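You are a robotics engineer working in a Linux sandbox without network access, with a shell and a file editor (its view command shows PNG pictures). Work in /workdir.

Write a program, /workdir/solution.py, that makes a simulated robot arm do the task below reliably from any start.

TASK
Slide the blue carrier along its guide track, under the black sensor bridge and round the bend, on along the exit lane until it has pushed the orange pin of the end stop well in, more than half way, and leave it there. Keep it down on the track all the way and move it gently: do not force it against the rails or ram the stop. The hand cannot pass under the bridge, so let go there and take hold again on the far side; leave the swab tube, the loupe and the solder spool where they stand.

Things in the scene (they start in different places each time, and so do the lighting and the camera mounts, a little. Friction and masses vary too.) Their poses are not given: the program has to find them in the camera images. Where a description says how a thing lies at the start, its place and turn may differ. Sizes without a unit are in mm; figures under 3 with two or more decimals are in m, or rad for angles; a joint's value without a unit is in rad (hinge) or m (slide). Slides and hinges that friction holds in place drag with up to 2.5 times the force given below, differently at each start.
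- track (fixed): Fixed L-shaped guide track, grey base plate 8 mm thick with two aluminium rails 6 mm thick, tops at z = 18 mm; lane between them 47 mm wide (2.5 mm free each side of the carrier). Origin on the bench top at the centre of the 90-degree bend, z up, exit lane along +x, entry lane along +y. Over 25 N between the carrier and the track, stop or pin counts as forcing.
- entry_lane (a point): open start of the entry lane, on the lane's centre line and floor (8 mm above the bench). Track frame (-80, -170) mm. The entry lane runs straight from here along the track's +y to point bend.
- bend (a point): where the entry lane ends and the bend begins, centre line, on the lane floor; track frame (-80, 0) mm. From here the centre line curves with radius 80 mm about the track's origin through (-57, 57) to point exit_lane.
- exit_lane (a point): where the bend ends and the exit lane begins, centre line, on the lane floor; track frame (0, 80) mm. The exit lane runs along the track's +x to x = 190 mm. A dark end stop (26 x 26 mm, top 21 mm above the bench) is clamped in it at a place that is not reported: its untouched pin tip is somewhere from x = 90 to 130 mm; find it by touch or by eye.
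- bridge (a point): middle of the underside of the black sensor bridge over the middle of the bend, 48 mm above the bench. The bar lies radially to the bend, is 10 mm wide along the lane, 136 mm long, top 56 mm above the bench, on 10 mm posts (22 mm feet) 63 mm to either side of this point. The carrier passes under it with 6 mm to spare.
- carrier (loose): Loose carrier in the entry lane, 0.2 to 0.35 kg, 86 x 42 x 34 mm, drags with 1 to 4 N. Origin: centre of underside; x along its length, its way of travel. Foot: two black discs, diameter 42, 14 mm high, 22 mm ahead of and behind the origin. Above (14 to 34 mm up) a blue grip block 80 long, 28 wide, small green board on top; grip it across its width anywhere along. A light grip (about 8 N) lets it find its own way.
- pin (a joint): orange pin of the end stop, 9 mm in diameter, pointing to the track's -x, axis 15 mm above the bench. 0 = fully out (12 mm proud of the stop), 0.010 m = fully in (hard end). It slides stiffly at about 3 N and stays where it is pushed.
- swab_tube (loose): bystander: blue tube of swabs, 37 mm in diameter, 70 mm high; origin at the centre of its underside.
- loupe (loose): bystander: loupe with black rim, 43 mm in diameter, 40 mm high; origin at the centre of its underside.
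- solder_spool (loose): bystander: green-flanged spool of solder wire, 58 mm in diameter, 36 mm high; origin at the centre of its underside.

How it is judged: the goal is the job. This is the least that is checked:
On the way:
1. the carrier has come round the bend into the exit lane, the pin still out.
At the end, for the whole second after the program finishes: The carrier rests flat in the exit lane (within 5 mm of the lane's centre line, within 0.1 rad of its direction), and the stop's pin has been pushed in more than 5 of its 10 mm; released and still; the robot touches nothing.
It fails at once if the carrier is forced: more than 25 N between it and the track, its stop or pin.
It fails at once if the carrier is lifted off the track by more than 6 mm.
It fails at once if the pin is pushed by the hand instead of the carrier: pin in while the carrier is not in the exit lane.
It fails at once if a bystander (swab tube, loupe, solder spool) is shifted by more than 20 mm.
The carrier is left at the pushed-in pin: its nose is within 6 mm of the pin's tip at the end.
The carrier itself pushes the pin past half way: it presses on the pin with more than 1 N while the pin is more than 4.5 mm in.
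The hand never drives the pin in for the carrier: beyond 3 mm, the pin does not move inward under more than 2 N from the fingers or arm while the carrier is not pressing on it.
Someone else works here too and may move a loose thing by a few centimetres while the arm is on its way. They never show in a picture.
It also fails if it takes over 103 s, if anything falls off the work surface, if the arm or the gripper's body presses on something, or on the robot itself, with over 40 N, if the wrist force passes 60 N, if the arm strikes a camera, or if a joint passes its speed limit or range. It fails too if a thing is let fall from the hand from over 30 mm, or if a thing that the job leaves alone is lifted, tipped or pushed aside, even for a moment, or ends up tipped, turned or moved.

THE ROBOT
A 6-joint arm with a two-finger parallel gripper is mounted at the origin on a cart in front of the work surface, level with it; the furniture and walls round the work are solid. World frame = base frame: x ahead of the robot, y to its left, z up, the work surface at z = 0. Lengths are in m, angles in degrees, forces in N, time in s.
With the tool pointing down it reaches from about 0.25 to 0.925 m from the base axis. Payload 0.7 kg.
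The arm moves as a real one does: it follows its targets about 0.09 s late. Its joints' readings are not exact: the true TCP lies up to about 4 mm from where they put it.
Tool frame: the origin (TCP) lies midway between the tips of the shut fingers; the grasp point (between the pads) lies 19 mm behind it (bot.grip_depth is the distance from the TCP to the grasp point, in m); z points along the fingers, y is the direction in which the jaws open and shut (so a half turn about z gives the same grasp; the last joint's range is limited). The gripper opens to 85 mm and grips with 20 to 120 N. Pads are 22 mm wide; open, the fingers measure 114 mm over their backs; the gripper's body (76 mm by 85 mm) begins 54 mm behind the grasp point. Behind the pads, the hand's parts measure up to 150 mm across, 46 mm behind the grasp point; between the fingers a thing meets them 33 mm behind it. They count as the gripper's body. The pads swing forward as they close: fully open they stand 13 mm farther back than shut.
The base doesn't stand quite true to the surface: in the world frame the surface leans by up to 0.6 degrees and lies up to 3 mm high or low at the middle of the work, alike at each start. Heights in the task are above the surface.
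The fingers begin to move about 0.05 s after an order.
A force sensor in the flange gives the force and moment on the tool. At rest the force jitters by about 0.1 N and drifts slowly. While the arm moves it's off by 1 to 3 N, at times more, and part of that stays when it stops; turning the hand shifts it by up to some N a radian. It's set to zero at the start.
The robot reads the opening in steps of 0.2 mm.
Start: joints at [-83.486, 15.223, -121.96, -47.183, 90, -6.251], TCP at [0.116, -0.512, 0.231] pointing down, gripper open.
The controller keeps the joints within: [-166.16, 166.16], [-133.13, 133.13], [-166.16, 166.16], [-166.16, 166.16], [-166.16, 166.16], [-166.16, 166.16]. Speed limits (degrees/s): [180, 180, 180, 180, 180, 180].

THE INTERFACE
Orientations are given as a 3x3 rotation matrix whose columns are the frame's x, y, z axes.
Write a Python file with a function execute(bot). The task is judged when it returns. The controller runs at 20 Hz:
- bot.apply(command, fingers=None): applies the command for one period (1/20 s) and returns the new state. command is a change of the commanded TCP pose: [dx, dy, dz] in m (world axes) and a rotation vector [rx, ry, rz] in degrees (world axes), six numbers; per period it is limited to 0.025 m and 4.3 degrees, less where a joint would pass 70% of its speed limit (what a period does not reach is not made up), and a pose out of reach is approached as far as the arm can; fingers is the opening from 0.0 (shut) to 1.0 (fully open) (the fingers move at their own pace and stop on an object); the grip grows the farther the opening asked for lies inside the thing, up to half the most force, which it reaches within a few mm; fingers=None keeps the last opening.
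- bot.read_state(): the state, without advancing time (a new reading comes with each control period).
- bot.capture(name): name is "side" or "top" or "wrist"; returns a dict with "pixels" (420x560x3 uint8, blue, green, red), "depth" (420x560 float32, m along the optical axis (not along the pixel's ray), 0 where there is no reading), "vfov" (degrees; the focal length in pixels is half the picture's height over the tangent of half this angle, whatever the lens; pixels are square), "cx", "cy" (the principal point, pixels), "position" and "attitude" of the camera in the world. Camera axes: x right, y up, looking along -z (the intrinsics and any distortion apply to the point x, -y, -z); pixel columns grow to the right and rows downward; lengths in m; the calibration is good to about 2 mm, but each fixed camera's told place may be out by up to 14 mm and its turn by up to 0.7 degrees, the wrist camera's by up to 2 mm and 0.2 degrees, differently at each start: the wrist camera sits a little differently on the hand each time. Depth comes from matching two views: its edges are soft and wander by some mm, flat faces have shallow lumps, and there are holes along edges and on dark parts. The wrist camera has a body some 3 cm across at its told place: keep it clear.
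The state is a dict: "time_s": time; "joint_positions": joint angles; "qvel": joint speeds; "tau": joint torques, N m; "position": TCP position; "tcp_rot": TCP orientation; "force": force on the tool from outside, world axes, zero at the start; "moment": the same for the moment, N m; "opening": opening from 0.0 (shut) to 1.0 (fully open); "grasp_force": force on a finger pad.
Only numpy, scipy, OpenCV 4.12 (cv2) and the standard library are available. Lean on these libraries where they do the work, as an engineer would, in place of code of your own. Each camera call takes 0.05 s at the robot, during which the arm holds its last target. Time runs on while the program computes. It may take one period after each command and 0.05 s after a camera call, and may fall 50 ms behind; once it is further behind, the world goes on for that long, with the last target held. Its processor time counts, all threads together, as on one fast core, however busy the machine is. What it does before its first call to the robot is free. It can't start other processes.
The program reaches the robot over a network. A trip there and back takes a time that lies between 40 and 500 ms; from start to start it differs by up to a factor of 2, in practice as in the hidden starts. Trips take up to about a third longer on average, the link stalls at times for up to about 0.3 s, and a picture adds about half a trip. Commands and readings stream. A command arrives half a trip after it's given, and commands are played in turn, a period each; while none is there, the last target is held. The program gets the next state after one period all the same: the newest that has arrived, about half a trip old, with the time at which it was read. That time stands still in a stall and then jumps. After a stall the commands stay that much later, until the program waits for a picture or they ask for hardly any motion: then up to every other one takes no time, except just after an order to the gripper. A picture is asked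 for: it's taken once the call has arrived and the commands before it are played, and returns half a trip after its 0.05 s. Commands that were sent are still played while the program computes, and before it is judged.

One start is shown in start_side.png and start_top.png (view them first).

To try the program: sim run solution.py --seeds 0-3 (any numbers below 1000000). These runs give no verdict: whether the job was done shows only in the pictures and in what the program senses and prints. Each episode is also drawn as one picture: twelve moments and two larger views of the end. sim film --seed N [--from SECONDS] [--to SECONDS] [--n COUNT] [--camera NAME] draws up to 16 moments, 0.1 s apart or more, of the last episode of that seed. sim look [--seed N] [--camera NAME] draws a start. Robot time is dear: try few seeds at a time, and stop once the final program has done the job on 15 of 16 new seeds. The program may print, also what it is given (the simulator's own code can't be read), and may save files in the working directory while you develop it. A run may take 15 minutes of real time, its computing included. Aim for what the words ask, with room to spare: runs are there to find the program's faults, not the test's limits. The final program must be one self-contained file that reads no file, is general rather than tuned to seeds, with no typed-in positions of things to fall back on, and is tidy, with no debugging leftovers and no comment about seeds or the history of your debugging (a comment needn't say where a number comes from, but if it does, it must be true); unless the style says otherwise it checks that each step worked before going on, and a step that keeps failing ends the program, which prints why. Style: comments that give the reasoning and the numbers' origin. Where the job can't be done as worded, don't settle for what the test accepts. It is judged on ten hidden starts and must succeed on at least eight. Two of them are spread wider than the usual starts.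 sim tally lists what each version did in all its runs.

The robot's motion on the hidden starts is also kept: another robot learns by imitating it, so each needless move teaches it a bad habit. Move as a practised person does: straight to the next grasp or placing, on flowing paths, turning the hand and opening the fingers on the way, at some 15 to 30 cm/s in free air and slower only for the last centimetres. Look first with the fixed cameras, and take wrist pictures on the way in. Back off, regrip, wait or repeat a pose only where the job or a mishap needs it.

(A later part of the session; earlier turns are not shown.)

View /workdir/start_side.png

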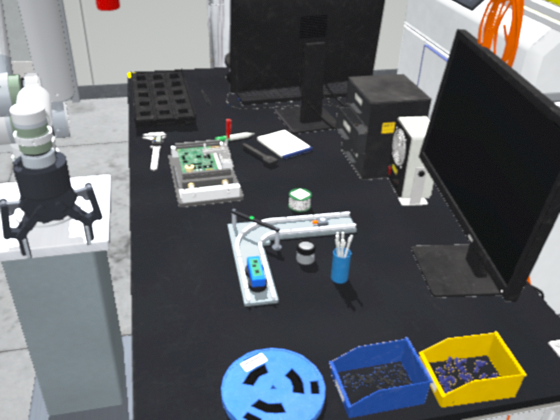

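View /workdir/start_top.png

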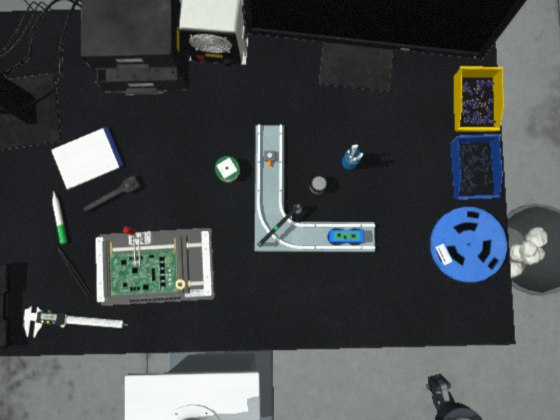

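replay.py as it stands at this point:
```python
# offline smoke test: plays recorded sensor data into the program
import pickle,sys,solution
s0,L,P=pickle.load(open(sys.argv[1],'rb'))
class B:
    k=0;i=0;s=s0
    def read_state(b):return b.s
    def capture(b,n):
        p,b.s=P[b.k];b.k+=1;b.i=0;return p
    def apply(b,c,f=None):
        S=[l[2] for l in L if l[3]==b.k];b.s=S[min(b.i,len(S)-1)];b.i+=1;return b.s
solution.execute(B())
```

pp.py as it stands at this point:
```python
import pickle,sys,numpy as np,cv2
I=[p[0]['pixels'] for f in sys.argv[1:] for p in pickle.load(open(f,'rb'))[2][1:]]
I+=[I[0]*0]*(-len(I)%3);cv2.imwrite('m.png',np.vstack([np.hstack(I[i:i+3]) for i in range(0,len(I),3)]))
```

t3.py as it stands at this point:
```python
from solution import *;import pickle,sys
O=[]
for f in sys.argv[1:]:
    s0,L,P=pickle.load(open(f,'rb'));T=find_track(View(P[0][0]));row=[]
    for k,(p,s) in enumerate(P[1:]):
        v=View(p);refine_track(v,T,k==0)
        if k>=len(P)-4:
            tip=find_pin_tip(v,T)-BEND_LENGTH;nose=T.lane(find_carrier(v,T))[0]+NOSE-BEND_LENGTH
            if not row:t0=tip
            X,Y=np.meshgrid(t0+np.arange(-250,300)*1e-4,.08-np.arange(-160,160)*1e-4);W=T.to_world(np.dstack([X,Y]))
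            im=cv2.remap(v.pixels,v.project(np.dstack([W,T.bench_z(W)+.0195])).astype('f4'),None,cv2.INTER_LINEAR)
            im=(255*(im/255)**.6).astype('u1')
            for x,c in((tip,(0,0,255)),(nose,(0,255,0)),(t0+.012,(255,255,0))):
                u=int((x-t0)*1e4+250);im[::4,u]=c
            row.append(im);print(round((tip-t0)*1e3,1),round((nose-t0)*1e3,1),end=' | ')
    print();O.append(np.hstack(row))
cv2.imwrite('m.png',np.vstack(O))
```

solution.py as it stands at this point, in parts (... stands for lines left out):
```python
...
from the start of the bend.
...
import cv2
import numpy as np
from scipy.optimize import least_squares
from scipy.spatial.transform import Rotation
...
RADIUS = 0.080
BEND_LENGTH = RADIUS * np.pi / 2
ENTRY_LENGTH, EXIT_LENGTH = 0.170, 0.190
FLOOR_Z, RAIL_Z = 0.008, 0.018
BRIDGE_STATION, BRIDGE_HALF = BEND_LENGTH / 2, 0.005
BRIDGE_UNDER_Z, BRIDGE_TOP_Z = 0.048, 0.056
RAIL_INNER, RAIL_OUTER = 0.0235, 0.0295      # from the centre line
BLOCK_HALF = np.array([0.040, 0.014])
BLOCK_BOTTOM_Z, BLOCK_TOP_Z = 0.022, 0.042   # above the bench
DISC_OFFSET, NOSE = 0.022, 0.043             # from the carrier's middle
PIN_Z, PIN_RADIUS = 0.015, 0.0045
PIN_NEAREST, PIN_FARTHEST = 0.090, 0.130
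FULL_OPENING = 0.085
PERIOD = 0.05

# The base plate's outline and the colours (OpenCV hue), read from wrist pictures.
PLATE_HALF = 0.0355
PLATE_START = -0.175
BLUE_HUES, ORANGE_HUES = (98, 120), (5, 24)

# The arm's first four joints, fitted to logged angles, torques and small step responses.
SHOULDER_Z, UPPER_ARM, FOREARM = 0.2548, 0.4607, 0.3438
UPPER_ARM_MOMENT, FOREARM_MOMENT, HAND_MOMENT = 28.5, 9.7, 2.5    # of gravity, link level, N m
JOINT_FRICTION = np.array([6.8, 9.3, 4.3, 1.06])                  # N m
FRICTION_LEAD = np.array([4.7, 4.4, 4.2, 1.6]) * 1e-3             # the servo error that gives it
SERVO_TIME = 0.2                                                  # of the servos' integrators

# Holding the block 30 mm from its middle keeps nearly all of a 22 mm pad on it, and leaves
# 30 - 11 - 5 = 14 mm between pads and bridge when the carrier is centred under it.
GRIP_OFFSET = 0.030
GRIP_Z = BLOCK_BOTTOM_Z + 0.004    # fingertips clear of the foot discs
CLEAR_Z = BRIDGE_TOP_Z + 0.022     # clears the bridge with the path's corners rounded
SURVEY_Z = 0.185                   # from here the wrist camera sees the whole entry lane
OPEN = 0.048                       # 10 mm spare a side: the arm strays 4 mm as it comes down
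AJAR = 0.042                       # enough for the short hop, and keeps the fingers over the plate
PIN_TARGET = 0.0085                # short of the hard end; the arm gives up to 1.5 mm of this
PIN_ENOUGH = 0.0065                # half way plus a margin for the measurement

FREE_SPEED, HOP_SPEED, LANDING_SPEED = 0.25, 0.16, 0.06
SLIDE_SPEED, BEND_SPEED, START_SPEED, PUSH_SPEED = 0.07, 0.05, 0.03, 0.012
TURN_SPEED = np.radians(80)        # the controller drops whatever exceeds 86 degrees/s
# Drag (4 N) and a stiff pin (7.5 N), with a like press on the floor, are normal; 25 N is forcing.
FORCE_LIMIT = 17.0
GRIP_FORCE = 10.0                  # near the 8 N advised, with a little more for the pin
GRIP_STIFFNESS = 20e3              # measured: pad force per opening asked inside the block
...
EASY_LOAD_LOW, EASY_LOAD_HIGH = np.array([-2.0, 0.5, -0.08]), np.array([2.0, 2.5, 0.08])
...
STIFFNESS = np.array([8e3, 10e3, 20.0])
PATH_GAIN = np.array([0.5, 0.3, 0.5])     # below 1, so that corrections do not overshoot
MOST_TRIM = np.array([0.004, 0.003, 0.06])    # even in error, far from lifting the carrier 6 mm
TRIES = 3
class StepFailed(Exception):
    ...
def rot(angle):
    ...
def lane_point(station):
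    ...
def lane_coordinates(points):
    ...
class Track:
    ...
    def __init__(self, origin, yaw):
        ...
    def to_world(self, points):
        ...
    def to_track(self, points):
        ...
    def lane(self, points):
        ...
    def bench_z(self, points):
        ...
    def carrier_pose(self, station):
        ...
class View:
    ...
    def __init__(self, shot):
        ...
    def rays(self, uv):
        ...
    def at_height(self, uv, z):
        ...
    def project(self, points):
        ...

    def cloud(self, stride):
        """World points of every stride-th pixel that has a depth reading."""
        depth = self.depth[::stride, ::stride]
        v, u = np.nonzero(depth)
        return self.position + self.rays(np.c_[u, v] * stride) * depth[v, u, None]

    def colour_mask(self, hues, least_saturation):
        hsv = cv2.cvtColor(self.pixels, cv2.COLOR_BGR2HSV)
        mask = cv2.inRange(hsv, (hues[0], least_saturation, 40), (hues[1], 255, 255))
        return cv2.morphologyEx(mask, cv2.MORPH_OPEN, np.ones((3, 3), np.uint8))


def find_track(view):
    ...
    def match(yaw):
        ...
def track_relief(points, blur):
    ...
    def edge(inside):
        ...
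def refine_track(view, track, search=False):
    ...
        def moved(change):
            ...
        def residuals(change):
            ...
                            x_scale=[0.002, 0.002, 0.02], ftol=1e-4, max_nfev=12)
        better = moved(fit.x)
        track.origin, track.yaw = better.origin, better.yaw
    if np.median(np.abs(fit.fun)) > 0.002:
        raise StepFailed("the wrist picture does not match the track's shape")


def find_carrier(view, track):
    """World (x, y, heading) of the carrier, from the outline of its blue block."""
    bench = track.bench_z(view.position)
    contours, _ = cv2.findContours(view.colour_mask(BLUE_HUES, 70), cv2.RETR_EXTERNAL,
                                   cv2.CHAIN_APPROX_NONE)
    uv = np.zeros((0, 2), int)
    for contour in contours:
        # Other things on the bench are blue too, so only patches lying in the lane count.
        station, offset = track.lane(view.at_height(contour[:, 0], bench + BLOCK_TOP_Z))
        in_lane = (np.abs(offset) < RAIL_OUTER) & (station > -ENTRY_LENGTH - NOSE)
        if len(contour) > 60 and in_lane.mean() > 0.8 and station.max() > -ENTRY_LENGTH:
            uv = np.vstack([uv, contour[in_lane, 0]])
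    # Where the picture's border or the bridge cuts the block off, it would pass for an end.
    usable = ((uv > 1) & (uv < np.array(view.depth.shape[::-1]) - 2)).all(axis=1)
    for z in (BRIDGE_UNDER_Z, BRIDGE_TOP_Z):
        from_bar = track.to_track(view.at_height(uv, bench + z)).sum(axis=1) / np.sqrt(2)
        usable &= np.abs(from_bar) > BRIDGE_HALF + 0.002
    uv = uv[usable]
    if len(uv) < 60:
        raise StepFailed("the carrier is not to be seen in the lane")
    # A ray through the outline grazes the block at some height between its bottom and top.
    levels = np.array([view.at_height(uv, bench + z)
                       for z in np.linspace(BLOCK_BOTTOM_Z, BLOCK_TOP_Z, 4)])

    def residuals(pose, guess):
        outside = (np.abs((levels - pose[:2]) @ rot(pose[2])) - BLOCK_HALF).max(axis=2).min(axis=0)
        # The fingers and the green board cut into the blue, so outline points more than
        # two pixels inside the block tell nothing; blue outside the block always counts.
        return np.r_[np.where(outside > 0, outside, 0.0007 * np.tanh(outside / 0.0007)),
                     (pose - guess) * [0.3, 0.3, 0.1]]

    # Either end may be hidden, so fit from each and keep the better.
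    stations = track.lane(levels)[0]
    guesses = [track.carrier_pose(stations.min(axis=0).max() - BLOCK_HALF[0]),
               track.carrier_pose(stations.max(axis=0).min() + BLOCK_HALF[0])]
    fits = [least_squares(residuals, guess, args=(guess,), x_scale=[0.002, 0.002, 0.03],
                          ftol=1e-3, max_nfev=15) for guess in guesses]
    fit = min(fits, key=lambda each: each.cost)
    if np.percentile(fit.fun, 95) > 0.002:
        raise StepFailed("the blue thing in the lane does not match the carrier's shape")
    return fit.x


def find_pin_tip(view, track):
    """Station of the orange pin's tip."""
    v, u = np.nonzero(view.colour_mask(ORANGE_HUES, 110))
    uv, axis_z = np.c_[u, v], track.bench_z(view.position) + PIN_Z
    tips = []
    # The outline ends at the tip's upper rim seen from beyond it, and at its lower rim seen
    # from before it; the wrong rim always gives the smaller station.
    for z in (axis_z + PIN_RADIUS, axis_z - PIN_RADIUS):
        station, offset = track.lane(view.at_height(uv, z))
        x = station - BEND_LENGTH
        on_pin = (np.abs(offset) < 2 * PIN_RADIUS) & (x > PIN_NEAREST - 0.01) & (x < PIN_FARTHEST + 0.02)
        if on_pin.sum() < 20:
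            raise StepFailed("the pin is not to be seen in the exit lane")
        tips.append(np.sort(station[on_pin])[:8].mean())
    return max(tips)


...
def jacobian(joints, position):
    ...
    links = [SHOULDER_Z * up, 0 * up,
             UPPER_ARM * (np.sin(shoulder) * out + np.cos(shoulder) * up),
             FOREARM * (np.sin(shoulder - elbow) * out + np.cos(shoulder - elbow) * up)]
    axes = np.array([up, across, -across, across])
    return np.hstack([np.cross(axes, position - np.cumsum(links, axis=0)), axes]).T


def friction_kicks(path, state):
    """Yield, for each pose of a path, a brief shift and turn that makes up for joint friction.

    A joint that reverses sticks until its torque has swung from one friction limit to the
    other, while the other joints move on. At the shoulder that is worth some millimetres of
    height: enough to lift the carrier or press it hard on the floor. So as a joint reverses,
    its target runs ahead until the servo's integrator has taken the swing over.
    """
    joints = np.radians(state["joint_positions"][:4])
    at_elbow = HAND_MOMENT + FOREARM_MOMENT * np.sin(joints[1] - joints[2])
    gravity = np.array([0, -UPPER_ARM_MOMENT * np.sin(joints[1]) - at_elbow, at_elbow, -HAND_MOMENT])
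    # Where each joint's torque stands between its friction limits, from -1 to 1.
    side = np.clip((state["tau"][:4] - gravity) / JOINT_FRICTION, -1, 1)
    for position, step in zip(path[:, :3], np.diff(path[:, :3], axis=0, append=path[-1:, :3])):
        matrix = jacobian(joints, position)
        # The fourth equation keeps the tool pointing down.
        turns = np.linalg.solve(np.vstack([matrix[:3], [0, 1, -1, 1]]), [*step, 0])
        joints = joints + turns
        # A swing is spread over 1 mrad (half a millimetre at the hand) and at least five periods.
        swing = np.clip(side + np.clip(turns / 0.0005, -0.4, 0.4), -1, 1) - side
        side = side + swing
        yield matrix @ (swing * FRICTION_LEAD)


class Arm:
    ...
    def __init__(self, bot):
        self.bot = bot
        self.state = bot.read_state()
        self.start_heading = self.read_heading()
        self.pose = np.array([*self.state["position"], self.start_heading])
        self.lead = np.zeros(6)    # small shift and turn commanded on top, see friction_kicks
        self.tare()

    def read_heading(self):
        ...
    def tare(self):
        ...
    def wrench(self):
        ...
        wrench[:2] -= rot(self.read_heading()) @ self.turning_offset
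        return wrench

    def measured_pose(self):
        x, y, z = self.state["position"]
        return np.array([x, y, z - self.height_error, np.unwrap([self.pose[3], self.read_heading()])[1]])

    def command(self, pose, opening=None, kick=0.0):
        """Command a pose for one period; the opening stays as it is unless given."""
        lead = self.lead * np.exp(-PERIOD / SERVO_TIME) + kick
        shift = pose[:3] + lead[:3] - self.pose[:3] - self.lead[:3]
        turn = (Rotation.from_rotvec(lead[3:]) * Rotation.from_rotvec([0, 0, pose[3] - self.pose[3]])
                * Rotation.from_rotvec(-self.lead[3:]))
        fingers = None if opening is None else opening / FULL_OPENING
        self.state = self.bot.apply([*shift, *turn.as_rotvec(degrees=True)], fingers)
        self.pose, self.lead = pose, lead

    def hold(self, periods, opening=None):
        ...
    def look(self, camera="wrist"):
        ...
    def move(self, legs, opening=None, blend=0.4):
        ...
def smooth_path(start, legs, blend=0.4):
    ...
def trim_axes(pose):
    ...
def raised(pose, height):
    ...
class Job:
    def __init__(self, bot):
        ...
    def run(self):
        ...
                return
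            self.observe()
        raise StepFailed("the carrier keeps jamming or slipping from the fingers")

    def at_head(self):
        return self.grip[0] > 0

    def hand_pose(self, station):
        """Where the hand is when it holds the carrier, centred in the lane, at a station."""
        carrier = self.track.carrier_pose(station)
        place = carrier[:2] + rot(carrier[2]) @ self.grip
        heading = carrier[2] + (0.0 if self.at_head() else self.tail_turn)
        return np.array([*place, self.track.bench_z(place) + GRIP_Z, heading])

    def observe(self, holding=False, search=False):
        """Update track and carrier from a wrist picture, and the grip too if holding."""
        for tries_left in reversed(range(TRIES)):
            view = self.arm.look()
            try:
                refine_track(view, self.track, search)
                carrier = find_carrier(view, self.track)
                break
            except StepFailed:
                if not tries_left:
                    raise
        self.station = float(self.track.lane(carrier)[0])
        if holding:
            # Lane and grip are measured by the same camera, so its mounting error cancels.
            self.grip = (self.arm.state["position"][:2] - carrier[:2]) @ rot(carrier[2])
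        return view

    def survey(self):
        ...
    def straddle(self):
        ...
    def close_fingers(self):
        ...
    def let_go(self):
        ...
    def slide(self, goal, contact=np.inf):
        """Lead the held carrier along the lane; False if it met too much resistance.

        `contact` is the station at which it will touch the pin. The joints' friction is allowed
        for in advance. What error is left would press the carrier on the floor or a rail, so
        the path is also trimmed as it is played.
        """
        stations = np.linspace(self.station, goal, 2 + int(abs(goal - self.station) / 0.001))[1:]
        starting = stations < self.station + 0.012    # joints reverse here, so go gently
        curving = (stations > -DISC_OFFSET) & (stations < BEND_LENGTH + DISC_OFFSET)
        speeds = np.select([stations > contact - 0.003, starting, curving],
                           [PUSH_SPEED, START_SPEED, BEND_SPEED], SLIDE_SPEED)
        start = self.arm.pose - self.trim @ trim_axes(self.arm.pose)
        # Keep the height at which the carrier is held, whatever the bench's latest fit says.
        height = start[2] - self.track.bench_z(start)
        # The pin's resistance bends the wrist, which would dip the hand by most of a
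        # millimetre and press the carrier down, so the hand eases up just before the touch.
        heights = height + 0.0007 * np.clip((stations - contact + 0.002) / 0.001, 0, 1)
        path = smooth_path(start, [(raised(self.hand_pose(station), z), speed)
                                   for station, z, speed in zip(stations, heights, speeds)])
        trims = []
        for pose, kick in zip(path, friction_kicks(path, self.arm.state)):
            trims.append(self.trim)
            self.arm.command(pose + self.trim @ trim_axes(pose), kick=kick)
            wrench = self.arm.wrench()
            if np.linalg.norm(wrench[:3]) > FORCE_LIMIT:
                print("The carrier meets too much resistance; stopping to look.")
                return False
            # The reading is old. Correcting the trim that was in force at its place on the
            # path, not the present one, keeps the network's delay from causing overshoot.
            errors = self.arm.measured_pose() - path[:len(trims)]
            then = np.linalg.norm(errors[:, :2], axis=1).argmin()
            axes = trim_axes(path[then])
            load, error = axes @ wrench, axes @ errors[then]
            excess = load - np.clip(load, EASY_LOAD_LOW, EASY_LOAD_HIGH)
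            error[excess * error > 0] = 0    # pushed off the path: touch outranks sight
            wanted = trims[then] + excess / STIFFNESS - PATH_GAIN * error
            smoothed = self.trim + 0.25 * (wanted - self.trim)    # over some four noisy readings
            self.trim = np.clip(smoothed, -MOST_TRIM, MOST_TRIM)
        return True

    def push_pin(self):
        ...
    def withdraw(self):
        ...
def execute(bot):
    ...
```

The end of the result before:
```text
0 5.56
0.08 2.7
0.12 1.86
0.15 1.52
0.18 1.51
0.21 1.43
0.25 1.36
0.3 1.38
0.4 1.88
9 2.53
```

```bash
cd /workdir; python3 - <<'E'
s=open('solution.py').read()
def rep(a,b):
    global s
    assert a in s,a
    s=s.replace(a,b)
rep('''def friction_kicks(path, state):
    """Yield, for each pose of a path, a brief shift and turn that''','''def friction_leads(path, state, lead):
    """Yield, for each pose of a path, a small shift and turn that''')
rep('''    for position, step in zip(path[:, :3], np.diff(path[:, :3], axis=0, append=path[-1:, :3])):
        matrix = jacobian(joints, position)''','''    for pose, step in zip(path, np.diff(path, axis=0, append=path[-1:])):
        matrix = jacobian(joints, pose[:3])''')
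rep("[*step, 0])","[*step[:3], 0])")
rep("        yield matrix @ (swing * FRICTION_LEAD)\n",'''        # The integrators rest while any joint turns fast, as the last one does in the bend.
        fastest = np.abs([*turns, turns[0] - step[3]]).max() / PERIOD
        fade = np.interp(fastest, SERVO_RESTS, [SERVO_FADE, 1.0])
        lead = fade * lead + matrix @ (swing * FRICTION_LEAD)
        yield lead
''')
rep("opening=None, kick=0.0):","opening=None, lead=None):")
rep('the opening stays as it is unless given."""','unless given, the opening stays and the lead fades."""')
rep("lead = self.lead * np.exp(-PERIOD / SERVO_TIME) + kick","lead = SERVO_FADE * self.lead if lead is None else lead")
rep("see friction_kicks","see friction_leads")
rep("for pose, kick in zip(path, friction_kicks(path, self.arm.state))","for pose, lead in zip(path, friction_leads(path, self.arm.state, self.arm.lead))");rep("kick=kick","lead=lead")
rep("SERVO_TIME = 0.2                                                  # of the servos' integrators","SERVO_FADE = np.exp(-PERIOD / 0.2)    # the servos' integrators remove an error in about 0.2 s ...\nSERVO_RESTS = (0.15, 0.35)            # ... but stop somewhere in this range of joint speed, rad/s")
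rep("[4.7, 4.4, 4.2, 1.6]","[4.7, 4.6, 3.8, 2.0]")
open('solution.py','w').write(s)
E
python3 replay.py data/r_375237.pkl && { cat solution.py harness.py > dev.py; for k in 100 2-4; do sim run dev.py --seeds $k | grep -v '^    t[0-9]\|drawn';done; }
```

```text
Done: the carrier rests at the pin, which is 8.0 mm in.
seed 100: ran (19.12 s)
  peaks (forces smoothed over 0.04 s; joint_speed as a share of its limit): {'wrist_N': 11.54, 'joint_speed': 0.34}
  printed:
       slide Fmin [-0.6 -1.3 -3.3] mean [ 1.6 -0.1  2.4] max [3.7 1.4 6.1] dz -0.1 0.0 trim [-0.1  0.3 -5.6]
       slide Fmin [-0.4 -1.3 -4.4] mean [1.4 0.1 1.5] max [4.3 1.9 7.6] dz -0.1 0.9 trim [ 0.2 -0.7 -7.1]
       slide Fmin [ 1.3 -0.4  2.5] mean [4.2 0.6 4.7] max [ 8.6  2.  10. ] dz -0.1 0.0 trim [ 0.2  0.8 -0.2]
    Done: the carrier rests at the pin, which is 7.8 mm in.
    data/r_355546.pkl
1 run
seed 2: ran (18.83 s, 0.06 s of it while the program computed)
  peaks (forces smoothed over 0.04 s; joint_speed as a share of its limit): {'wrist_N': 8.44, 'joint_speed': 0.31}
  printed:
       slide Fmin [-0.9 -1.5 -1.2] mean [2.6 0.  1.7] max [4.7 2.1 4.9] dz -0.1 0.0 trim [-0.1  0.2  1.2]
       slide Fmin [-0.2 -1.7 -1. ] mean [ 1.3 -0.2  1.4] max [2.3 1.1 3.3] dz -0.2 0.0 trim [-0.2 -0.  -4.8]
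       slide Fmin [ 0.6 -1.  -1.7] mean [ 4.2 -0.1  1. ] max [9.  0.5 4.8] dz -0.0 0.0 trim [ 0.2  0.3 -0.9]
    Done: the carrier rests at the pin, which is 7.7 mm in.
    data/r_375237.pkl
seed 3: ran (19.62 s, 0.12 s of it while the program computed)
  peaks (forces smoothed over 0.04 s; joint_speed as a share of its limit): {'wrist_N': 11.06, 'joint_speed': 0.33}
  printed:
       slide Fmin [-1.3 -1.5 -1.3] mean [2.1 0.1 2.8] max [4.1 1.6 5.7] dz -0.0 0.2 trim [-0.5  0.7  9.5]
       slide Fmin [-1.1 -1.1 -4.4] mean [ 1.2 -0.1  0.4] max [3.6 1.1 5.7] dz -0.1 0.8 trim [ 0.4 -0.9 -2.8]
       slide Fmin [ 0.8 -0.8 -0.1] mean [ 3.9 -0.   4.8] max [8.8 1.1 8.7] dz -0.0 0.0 trim [ 0.2  0.2 -0. ]
    Done: the carrier rests at the pin, which is 7.6 mm in.
    data/r_389575.pkl
seed 4: ran (19.27 s)
  peaks (forces smoothed over 0.04 s; joint_speed as a share of its limit): {'wrist_N': 9.08, 'joint_speed': 0.34}
  printed:
       slide Fmin [-0.8 -1.2 -3.7] mean [2.1 0.1 2.5] max [4.6 1.8 6.7] dz -0.0 0.4 trim [-0.1  0.4  4.8]
       slide Fmin [-0.6 -1.1 -4.7] mean [2.1 0.3 1.3] max [4.4 1.6 5.4] dz -0.1 1.0 trim [-0.1 -0.6 -4.7]
       slide Fmin [ 1.5 -0.   2.2] mean [4.7 0.9 3.8] max [9.  1.7 8.1] dz -0.1 0.0 trim [ 0.2  0.5 -0. ]
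    Done: the carrier rests at the pin, which is 8.0 mm in.
    data/r_385907.pkl
3 run
```

```bash
cd /workdir; sim run solution.py --seeds 200-207 | grep -v printed
```

```text
seed 200: ran (18.64 s, 0.06 s of it while the program computed)
  peaks (forces smoothed over 0.04 s; joint_speed as a share of its limit): {'wrist_N': 7.45, 'joint_speed': 0.34}
    Done: the carrier rests at the pin, which is 9.5 mm in.
seed 201: ran (20.22 s, 0.06 s of it while the program computed)
  peaks (forces smoothed over 0.04 s; joint_speed as a share of its limit): {'wrist_N': 8.61, 'joint_speed': 0.33}
    Done: the carrier rests at the pin, which is 9.7 mm in.
seed 202: ran (19.39 s, 0.07 s of it while the program computed)
  peaks (forces smoothed over 0.04 s; joint_speed as a share of its limit): {'wrist_N': 9.13, 'joint_speed': 0.36}
    Done: the carrier rests at the pin, which is 9.0 mm in.
seed 203: ran (19.22 s, 0.07 s of it while the program computed)
  peaks (forces smoothed over 0.04 s; joint_speed as a share of its limit): {'wrist_N': 8.97, 'joint_speed': 0.31}
    Done: the carrier rests at the pin, which is 8.1 mm in.
seed 204: ran (19.83 s, 0.07 s of it while the program computed)
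  peaks (forces smoothed over 0.04 s; joint_speed as a share of its limit): {'wrist_N': 12.7, 'joint_speed': 0.31}
    Done: the carrier rests at the pin, which is 8.1 mm in.
seed 205: ran (19.59 s, 0.06 s of it while the program computed)
  peaks (forces smoothed over 0.04 s; joint_speed as a share of its limit): {'wrist_N': 13.18, 'joint_speed': 0.32}
    Done: the carrier rests at the pin, which is 8.2 mm in.
seed 206: ran (6.56 s, 0.07 s of it while the program computed)
  peaks (forces smoothed over 0.04 s; joint_speed as a share of its limit): {'wrist_N': 1.24, 'joint_speed': 0.34}
    Stopped: the blue thing in the lane does not match the carrier's shape.
seed 207: ran (19.49 s, 0.07 s of it while the program computed)
  peaks (forces smoothed over 0.04 s; joint_speed as a share of its limit): {'wrist_N': 9.76, 'joint_speed': 0.34}
    Done: the carrier rests at the pin, which is 7.7 mm in.
seed 200 drawn, picture: /workdir/pics/film_49_200.png
seed 201 drawn, picture: /workdir/pics/film_49_201.png
seed 202 drawn, picture: /workdir/pics/film_49_202.png
seed 203 drawn, picture: /workdir/pics/film_49_203.png
seed 204 drawn, picture: /workdir/pics/film_49_204.png
seed 205 drawn, picture: /workdir/pics/film_49_205.png
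seed 206 drawn, picture: /workdir/pics/film_49_206.png
seed 207 drawn, picture: /workdir/pics/film_49_207.png
8 run
```

```bash
cd /workdir; sim run dev.py --seeds 206 | tee out.txt; python3 pp.py $(grep -o 'data/r_.*pkl' out.txt)
```

View /workdir/m.png

```text
seed 206: ran (6.72 s, 0.22 s of it while the program computed)
  peaks (forces smoothed over 0.04 s; joint_speed as a share of its limit): {'wrist_N': 1.25, 'joint_speed': 0.34}
  printed:
    t3.13 {'search': True} o [ 511.1 -246.8] yaw -1.60 st -112.5 grip [-30.   0.] bz -0.6 err [-0.5 -0.8  1.2] op 47.9 gf 0.0 cpu 0.11
    Stopped: the blue thing in the lane does not match the carrier's shape.
    data/r_374998.pkl
seed 206 drawn, picture: /workdir/pics/film_50_206.png
1 run
```

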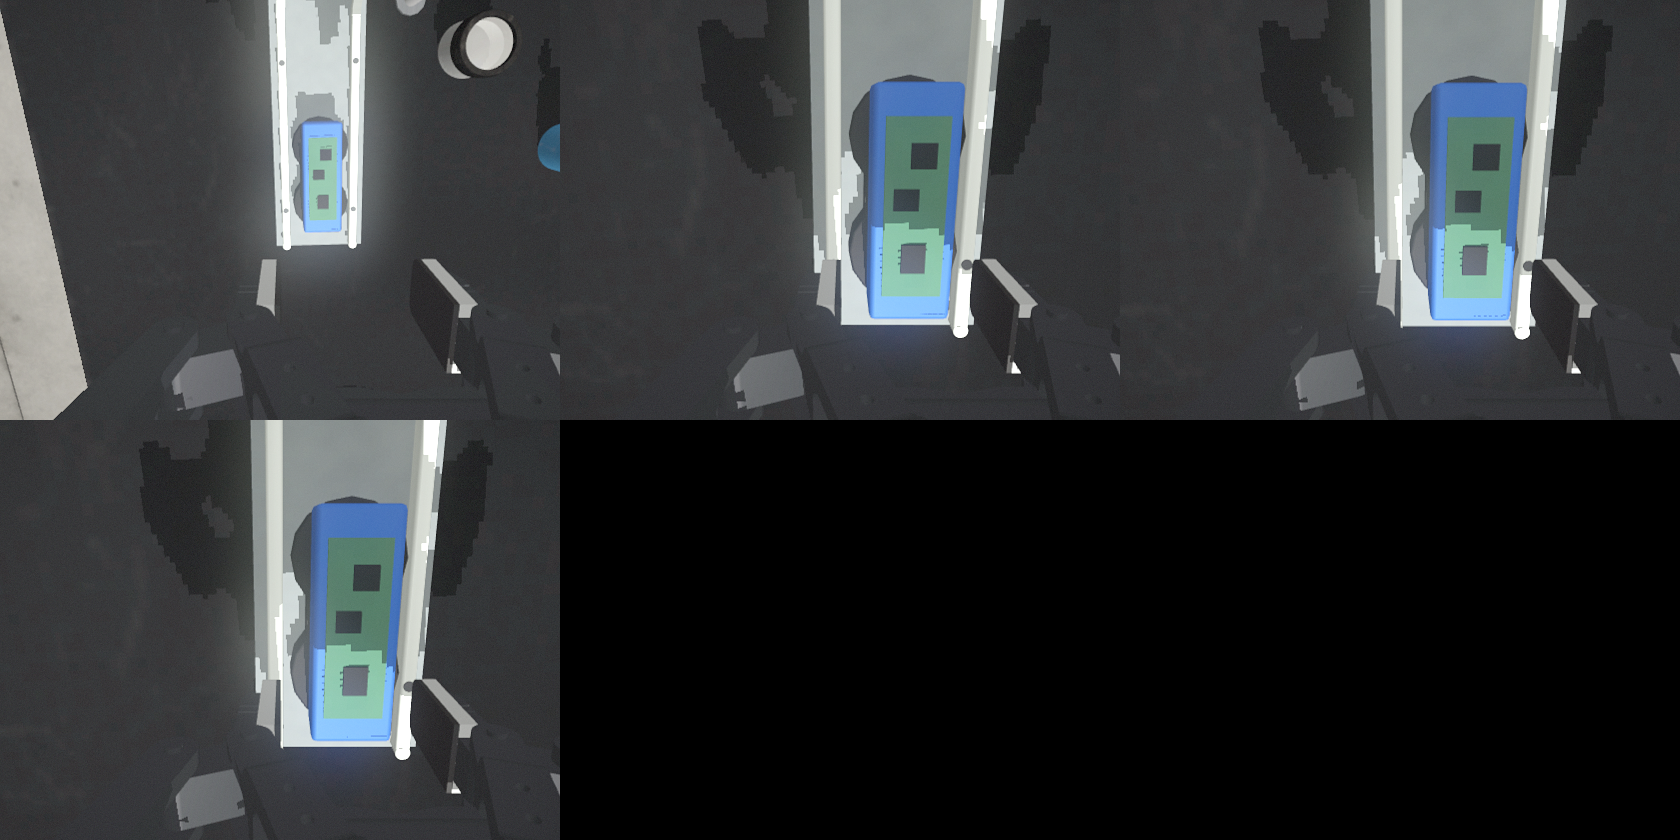

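```bash
cd /workdir; cp solution.py prev.py; python3 - <<'E'
s=open('solution.py').read()
def rep(a,b):
    global s
    assert a in s,a
    s=s.replace(a,b)
rep('''        return cv2.morphologyEx(mask''','''        # Glare tints dark things near a bright one, but only by a few grey levels.
        mask[cv2.multiply(hsv[..., 1], hsv[..., 2], scale=1 / 255) < 30] = 0
        return cv2.morphologyEx(mask''')
rep("but only by a few grey levels","but only faintly")
rep('''    def colour_mask(''','''    def median_z(self, uv):
        """Median world height of some pixels; NaN if none has a depth reading."""
        depth = self.depth[uv[:, 1], uv[:, 0]]
        heights = (self.position[2] + self.rays(uv)[:, 2] * depth)[depth > 0]
        return np.median(heights) if len(heights) else np.nan

    def colour_mask(''')
a=s.index("    for contour in contours:");b=s.index("    # Where the picture's border")
s=s[:a]+'''    for outline in (contour[:, 0] for contour in contours if len(contour) > 60):
        # Other things are blue too, so a patch must lie in the lane and not on its floor.
        station, offset = track.lane(view.at_height(outline, bench + BLOCK_TOP_Z))
        in_lane = (np.abs(offset) < RAIL_OUTER) & (station > -ENTRY_LENGTH - NOSE)
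        too_low = view.median_z(outline) < bench + RAIL_Z
        if in_lane.mean() > 0.8 and station.max() > -ENTRY_LENGTH and not too_low:
            uv = np.vstack([uv, outline[in_lane]])
'''+s[b:]
open('solution.py','w').write(s)
E
cat > t5.py <<'E'
import solution as N,prev as O,pickle,glob,numpy as np,cv2
for f in sorted(glob.glob('data/r_*')):
    s0,L,P=pickle.load(open(f,'rb'));T=N.find_track(N.View(P[0][0]));out=[]
    for k in range(1,len(P)):
        v=N.View(P[k][0]);N.refine_track(v,T,k==1);c=N.find_carrier(v,T);w=[]
        try:d='%.1f'%(1e3*(T.lane(c)[0]-T.lane(O.find_carrier(O.View(P[k][0]),T))[0]))
        except O.StepFailed:d='fixed%.0f'%(T.lane(c)[0]*1e3)
        px=v.pixels.astype('f4')
        for im in(px*.65,px*1.3,px+.2*cv2.GaussianBlur(px*(px.max(2,keepdims=True)>220),(0,0),14)):
            v.pixels=im.clip(0,255).astype('u1')
            try:w.append(abs(T.lane(N.find_carrier(v,T))[0]-T.lane(c)[0])*1e3)
            except N.StepFailed:w.append(99)
        out.append(d+(str(np.round(w)) if max(w)>2.5 else ''))
    print(f,*out)
E
python3 t5.py; cat solution.py harness.py > dev.py; sim run dev.py --seeds 201 | tee out.txt; python3 t3.py $(grep -o 'data/r_.*pkl' out.txt) data/r_361445.pkl data/r_370734.pkl
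```

View /workdir/m.png

```text
data/r_355546.pkl -0.0 -0.0 -0.0 -0.0 -0.3 0.0 -0.4 -0.2 0.0
data/r_361011.pkl 0.1 -0.3 -0.0 0.0 -0.1 -0.1 0.0 -0.0 -0.3 -0.3 -0.3 -0.3 -0.3 0.0
data/r_361445.pkl 0.0 -0.0 -0.0 -0.0 -0.2 -0.0 -0.0 -0.0 -0.5
data/r_362749.pkl 0.0 0.0 -0.0 -0.1 -0.1 -0.2 -0.2 -0.2 -0.4
data/r_366973.pkl 0.0 -0.0 0.0 -0.0 -0.4 0.0 0.0 -0.0 -0.2
data/r_370734.pkl 0.0 0.0 -0.0 0.0 -0.2 -0.0 -0.2[35.  0.  0.] -0.1 -0.3
data/r_374998.pkl 0.0 fixed-113 fixed-113 fixed-113
data/r_375237.pkl 0.0 -0.0 -0.0 -0.0 -0.1 -0.2 -0.1 -0.1 -0.2
data/r_381369.pkl 0.0 -0.1 -0.0 0.0 -0.2 -0.0 -0.0 -0.3 -0.1
data/r_382057.pkl 0.0 0.0 -0.0 0.0 -0.0 -0.2 -0.0 -0.0 -0.0
data/r_385907.pkl 0.0 0.0 -0.0 0.0 -0.0 -0.4 -0.3 -0.4 0.0
data/r_389575.pkl -0.0 -0.0 -0.0 -0.0 -0.0 -0.3 -0.2 -0.3 -0.2
data/r_392145.pkl 0.0 -0.0 -0.0
seed 201: ran (20.27 s, 0.06 s of it while the program computed)
  peaks (forces smoothed over 0.04 s; joint_speed as a share of its limit): {'wrist_N': 8.46, 'joint_speed': 0.33}
  printed:
    t3.27 {'search': True} o [ 504.4 -201.4] yaw 5.82 st -97.6 grip [-30.   0.] bz -1.4 err [-0.6 -0.6  0.9] op 47.9 gf 0.0 cpu 0.11
    t4.95 {} o [ 504.1 -201.6] yaw 5.71 st -97.7 grip [-30.   0.] bz -1.2 err [ 0.3 -0.4  0.7] op 47.9 gf 0.0 cpu 0.04
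    t5.61 {'holding': True} o [ 504.  -201.6] yaw 5.77 st -97.8 grip [-30.2  -1.4] bz -1.2 err [ 0.1 -0.4  0.6] op 27.7 gf 8.3 cpu 0.04
       slide Fmin [-1.1 -1.9  0.1] mean [ 1.6 -0.4  3.1] max [4.  1.3 9.1] dz -0.0 0.1 trim [0.3 0.7 0.7]
    t9.76 {} o [ 503.3 -201.7] yaw 5.13 st 64.0 grip [-30.2  -1.4] bz -0.5 err [-0.4  0.2 -0.2] op 42.0 gf 0.0 cpu 0.06
    t11.70 {} o [ 503.8 -202. ] yaw 5.49 st 63.9 grip [30.  -1.4] bz -0.4 err [-0.4  0.4  0.3] op 42.0 gf 0.0 cpu 0.06
    t12.36 {'holding': True} o [ 503.6 -202. ] yaw 5.38 st 63.7 grip [30.8 -0.9] bz -0.4 err [0.1 0.1 0.5] op 27.7 gf 8.8 cpu 0.05
       slide Fmin [-0.6 -1.7 -1.7] mean [ 1.  -0.6  0.3] max [2.6 0.9 4.1] dz -0.3 0.2 trim [-0.1 -0.5 -1.6]
    t15.15 {'holding': True} o [ 504.2 -201.3] yaw 5.81 st 164.8 grip [30.8 -1.4] bz -0.5 err [ 0.2 -0.2  0.6] op 27.7 gf 9.2 cpu 0.05
       slide Fmin [-0.2 -1.8 -3.2] mean [ 2.3 -0.8  0.7] max [4.6 0.9 3.1] dz -0.1 0.2 trim [ 0.1 -0.7 -0.1]
    t17.73 {'holding': True} o [ 503.9 -201.2] yaw 5.65 st 215.9 grip [31.  -1.2] bz -0.5 err [-0.  -0.3  0.4] op 27.7 gf 8.7 cpu 0.04
    t18.89 {} o [ 504.2 -201.7] yaw 5.84 st 216.0 grip [31.  -1.2] bz -0.5 err [-0.1 -0.2  0.5] op 42.0 gf 0.0 cpu 0.04
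    Done: the carrier rests at the pin, which is 9.4 mm in.
    data/r_352330.pkl
seed 201 drawn, picture: /workdir/pics/film_51_201.png
1 run
0.0 -42.8 | 9.4 8.3 | 9.4 8.4 | 
0.0 -11.9 | 7.2 6.3 | 7.1 6.0 | 
0.0 -23.2 | 8.9 7.7 | 9.1 7.8 |
```

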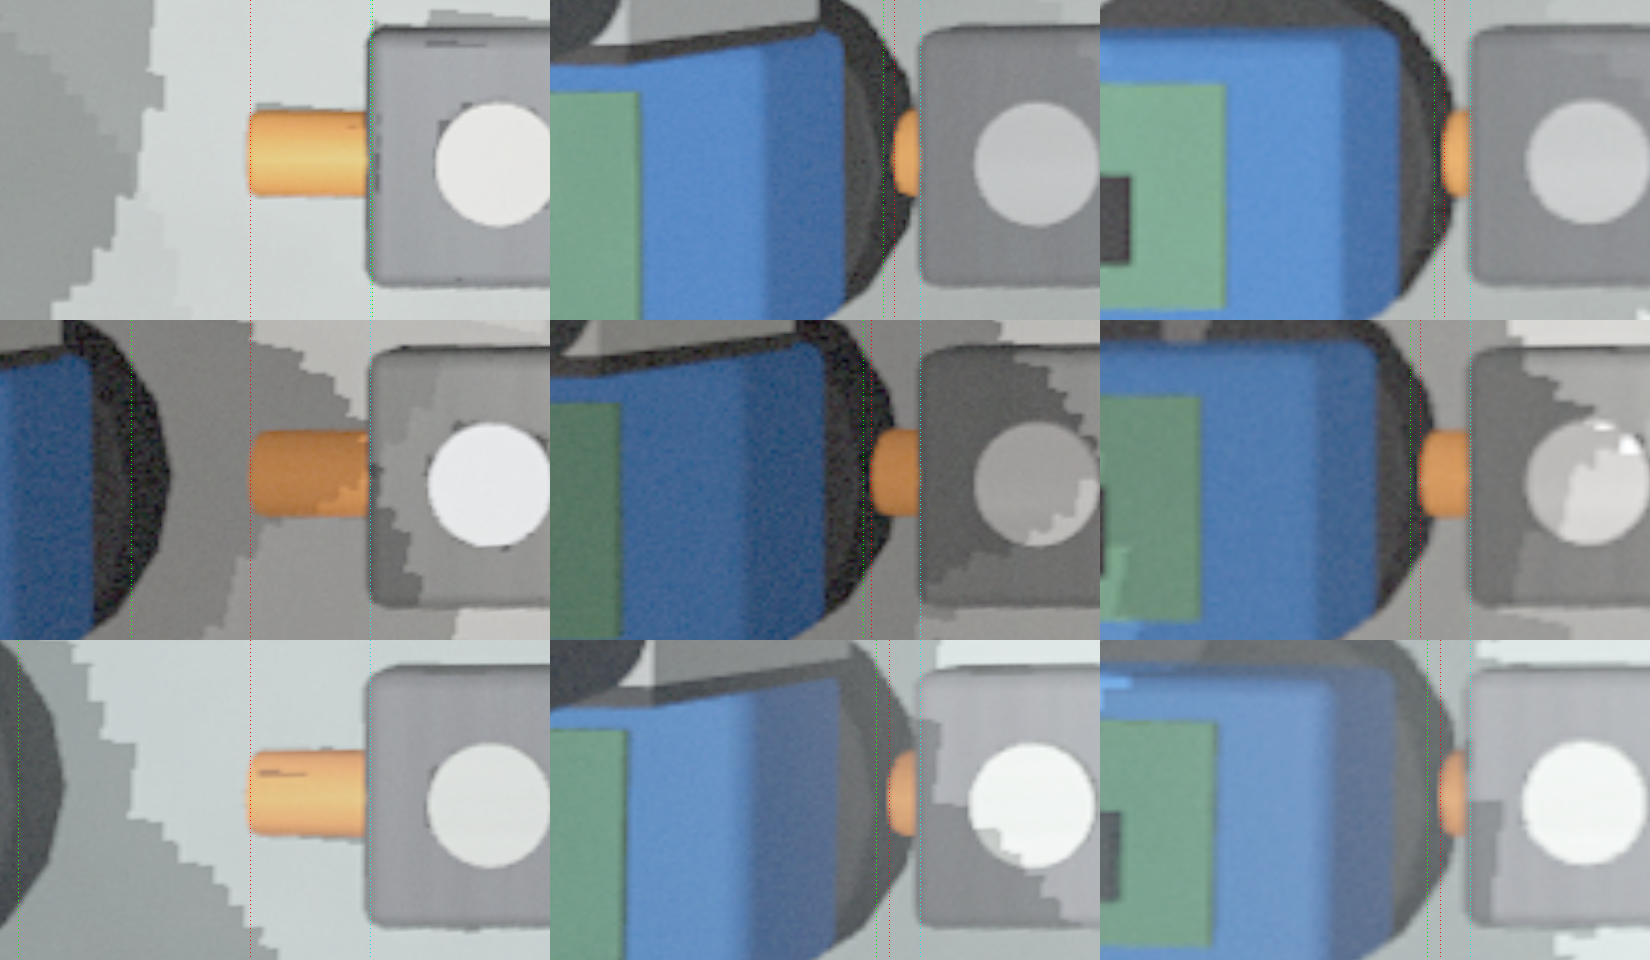

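```bash
cd /workdir; python3 - <<'E'
s=open('solution.py').read()
def rep(a,b):
    global s
    assert a in s,a
    s=s.replace(a,b)
rep("def colour_mask(self, hues, least_saturation):\n",'def colour_mask(self, hues):\n        """Pixels of these hues, even in haze or deep shadow."""\n')
rep("least_saturation, 40","60, 40");rep("BLUE_HUES, 70","BLUE_HUES");rep("ORANGE_HUES, 110","ORANGE_HUES");rep("(98, 120), (5, 24)","(95, 120), (4, 30)")
rep('''def find_carrier(view, track):
    """World (x, y, heading) of the carrier, from the outline of its blue block."""''','''def find_carrier(view, track, expected=None):
    """World (x, y, heading) of the carrier, from the outline of its blue block.

    `expected` is roughly where its middle is, if that is known.
    """''')
rep("    fits = [least","    if expected is not None:\n        guesses = [min(guesses, key=lambda guess: np.linalg.norm(guess[:2] - expected))]\n    fits = [least")
rep("        for tries_left in","        expected = self.track.carrier_pose(self.station)[:2] if holding else None\n        for tries_left in")
rep("        expected = self.track.carrier_pose(self.station)[:2] if holding else None\n","        heading = self.arm.pose[3] - self.hand_turn()\n        expected = self.arm.pose[:2] - rot(heading) @ self.grip if holding else None\n")
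rep("find_carrier(view, self.track)","find_carrier(view, self.track, expected)")
rep("        heading = carrier[2] + (0.0 if self.at_head() else self.tail_turn)\n","")
rep("+ GRIP_Z, heading])","+ GRIP_Z, carrier[2] + self.hand_turn()])")
rep("    def hand_pose(","    def hand_turn(self):\n        return 0.0 if self.at_head() else self.tail_turn\n\n    def hand_pose(")
rep("PIN_TARGET = 0.0085                # short of the hard end; the arm gives up to 1.5 mm of this","PIN_TARGET = 0.0083                # gives about 7 mm with a stiff pin, 9.5 of the 10 with a soft one")
open('solution.py','w').write(s)
E
python3 t5.py; python3 t3.py data/r_352330.pkl data/r_361445.pkl data/r_370734.pkl data/r_382057.pkl data/r_389575.pkl; python3 replay.py data/r_375237.pkl
```

```text
data/r_352330.pkl -1.7 0.0 -0.1 0.0 -0.1 0.0 -0.0 -0.0 0.0
data/r_355546.pkl -1.4 0.2 0.0 -0.0 -0.3 0.0 -0.4 -0.2 0.0
data/r_361011.pkl 0.1 -0.3 -0.0 -0.0 -0.1 -0.1 0.0 -0.0 -0.3 -0.3 -0.3 -0.3 -0.3 0.0
data/r_361445.pkl 0.0 0.0 0.0 -0.0 -0.2 -0.0 -0.0 -0.0 -0.5
data/r_362749.pkl 0.0 0.0 -0.0 -0.1 -0.1 -0.2 -0.2 -0.2 -0.4
data/r_366973.pkl 0.0 -0.0 0.0 -0.0 -0.4 0.0 0.0 -0.0 -0.2
data/r_370734.pkl -0.0 0.0 -0.0 0.0 -0.2 -0.0 -0.2[35.  0.  0.] -0.1 -0.2
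data/r_374998.pkl 0.1 fixed-113 fixed-113 fixed-113
data/r_375237.pkl -0.7 -0.0 0.0 -0.0 -0.1 -0.2 -0.1 -0.1 -0.2
data/r_381369.pkl 0.0 -0.1 -0.0 0.0 -0.2 -0.0 -0.0 -0.3 -0.1
data/r_382057.pkl 0.0 0.0 0.0 1.2 0.0 -0.2 -0.0 -0.0 0.0
data/r_385907.pkl 0.0 0.0 0.0 0.0 -0.0 -0.4 -0.3 -0.4 0.0
data/r_389575.pkl -0.0 -0.0 -0.0 -0.0 -0.0 -0.3 -0.2 -0.3 -0.2
data/r_392145.pkl -0.0 -0.0 -0.0
0.0 -42.5 | 9.7 8.7 | 9.8 8.7 | 
0.0 -11.6 | 7.4 6.5 | 7.3 6.3 | 
0.0 -22.8 | 9.3 8.1 | 9.5 8.2 | 
0.0 -31.5 | 7.9 6.9 | 7.8 6.8 | 
0.0 -36.7 | 8.0 6.8 | 7.8 6.8 | 
Done: the carrier rests at the pin, which is 7.7 mm in.
```

```bash
cd /workdir; sed -i 's/PIN_TARGET = 0.0083/PIN_TARGET = 0.0085/' solution.py; python3 - <<'E'
from solution import *;import pickle
s0,L,P=pickle.load(open('data/r_370734.pkl','rb'));T=find_track(View(P[0][0]))
for k in range(1,8):v=View(P[k][0]);refine_track(v,T,k==1)
c=find_carrier(v,T);v.pixels=(v.pixels*.65).astype('u1');print(c,find_carrier(v,T),find_carrier(v,T,c[:2]+.003))
E
python3 replay.py data/r_375237.pkl && sim run solution.py --seeds 206 | grep -v printed; sim run solution.py --seeds 300-307 | grep -v printed
```

```text
[ 0.50567417 -0.24750735  0.10308271] [ 0.54086988 -0.243662    0.10577276] [ 0.50285801 -0.25073861  0.12487612]
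Done: the carrier rests at the pin, which is 7.7 mm in.
seed 206: ran (7.2 s, 0.07 s of it while the program computed)
  peaks (forces smoothed over 0.04 s; joint_speed as a share of its limit): {'wrist_N': 5.66, 'joint_speed': 0.34}
    Stopped: the blue thing in the lane does not match the carrier's shape.
seed 206 drawn, picture: /workdir/pics/film_52_206.png
1 run
seed 300: ran (19.53 s, 0.26 s of it while the program computed)
  peaks (forces smoothed over 0.04 s; joint_speed as a share of its limit): {'wrist_N': 8.48, 'joint_speed': 0.35}
    Done: the carrier rests at the pin, which is 7.4 mm in.
seed 301: ran (18.91 s, 0.06 s of it while the program computed)
  peaks (forces smoothed over 0.04 s; joint_speed as a share of its limit): {'wrist_N': 5.74, 'joint_speed': 0.34}
    Done: the carrier rests at the pin, which is 9.4 mm in.
seed 302: ran (21.24 s, 0.17 s of it while the program computed)
  peaks (forces smoothed over 0.04 s; joint_speed as a share of its limit): {'wrist_N': 10.72, 'joint_speed': 0.33}
    The carrier is not where it was seen; following it.
    The carrier is not where it was seen; following it.
    Done: the carrier rests at the pin, which is 8.1 mm in.
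seed 303: ran (19.85 s)
  peaks (forces smoothed over 0.04 s; joint_speed as a share of its limit): {'wrist_N': 5.7, 'joint_speed': 0.35}
    Done: the carrier rests at the pin, which is 8.6 mm in.
seed 304: ran (19.77 s, 0.19 s of it while the program computed)
  peaks (forces smoothed over 0.04 s; joint_speed as a share of its limit): {'wrist_N': 6.2, 'joint_speed': 0.33}
    Done: the carrier rests at the pin, which is 8.3 mm in.
seed 305: ran (19.67 s, 0.17 s of it while the program computed)
  peaks (forces smoothed over 0.04 s; joint_speed as a share of its limit): {'wrist_N': 6.68, 'joint_speed': 0.33}
    Done: the carrier rests at the pin, which is 8.2 mm in.
seed 306: ran (18.85 s, 0.06 s of it while the program computed)
  peaks (forces smoothed over 0.04 s; joint_speed as a share of its limit): {'wrist_N': 8.42, 'joint_speed': 0.32}
    Done: the carrier rests at the pin, which is 7.6 mm in.
seed 307: ran (20.46 s, 0.23 s of it while the program computed)
  peaks (forces smoothed over 0.04 s; joint_speed as a share of its limit): {'wrist_N': 6.25, 'joint_speed': 0.33}
    Done: the carrier rests at the pin, which is 9.7 mm in.
seed 300 drawn, picture: /workdir/pics/film_60_300.png
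seed 301 drawn, picture: /workdir/pics/film_60_301.png
seed 302 drawn, picture: /workdir/pics/film_60_302.png
seed 303 drawn, picture: /workdir/pics/film_60_303.png
seed 304 drawn, picture: /workdir/pics/film_60_304.png
seed 305 drawn, picture: /workdir/pics/film_60_305.png
seed 306 drawn, picture: /workdir/pics/film_60_306.png
seed 307 drawn, picture: /workdir/pics/film_60_307.png
8 run
```

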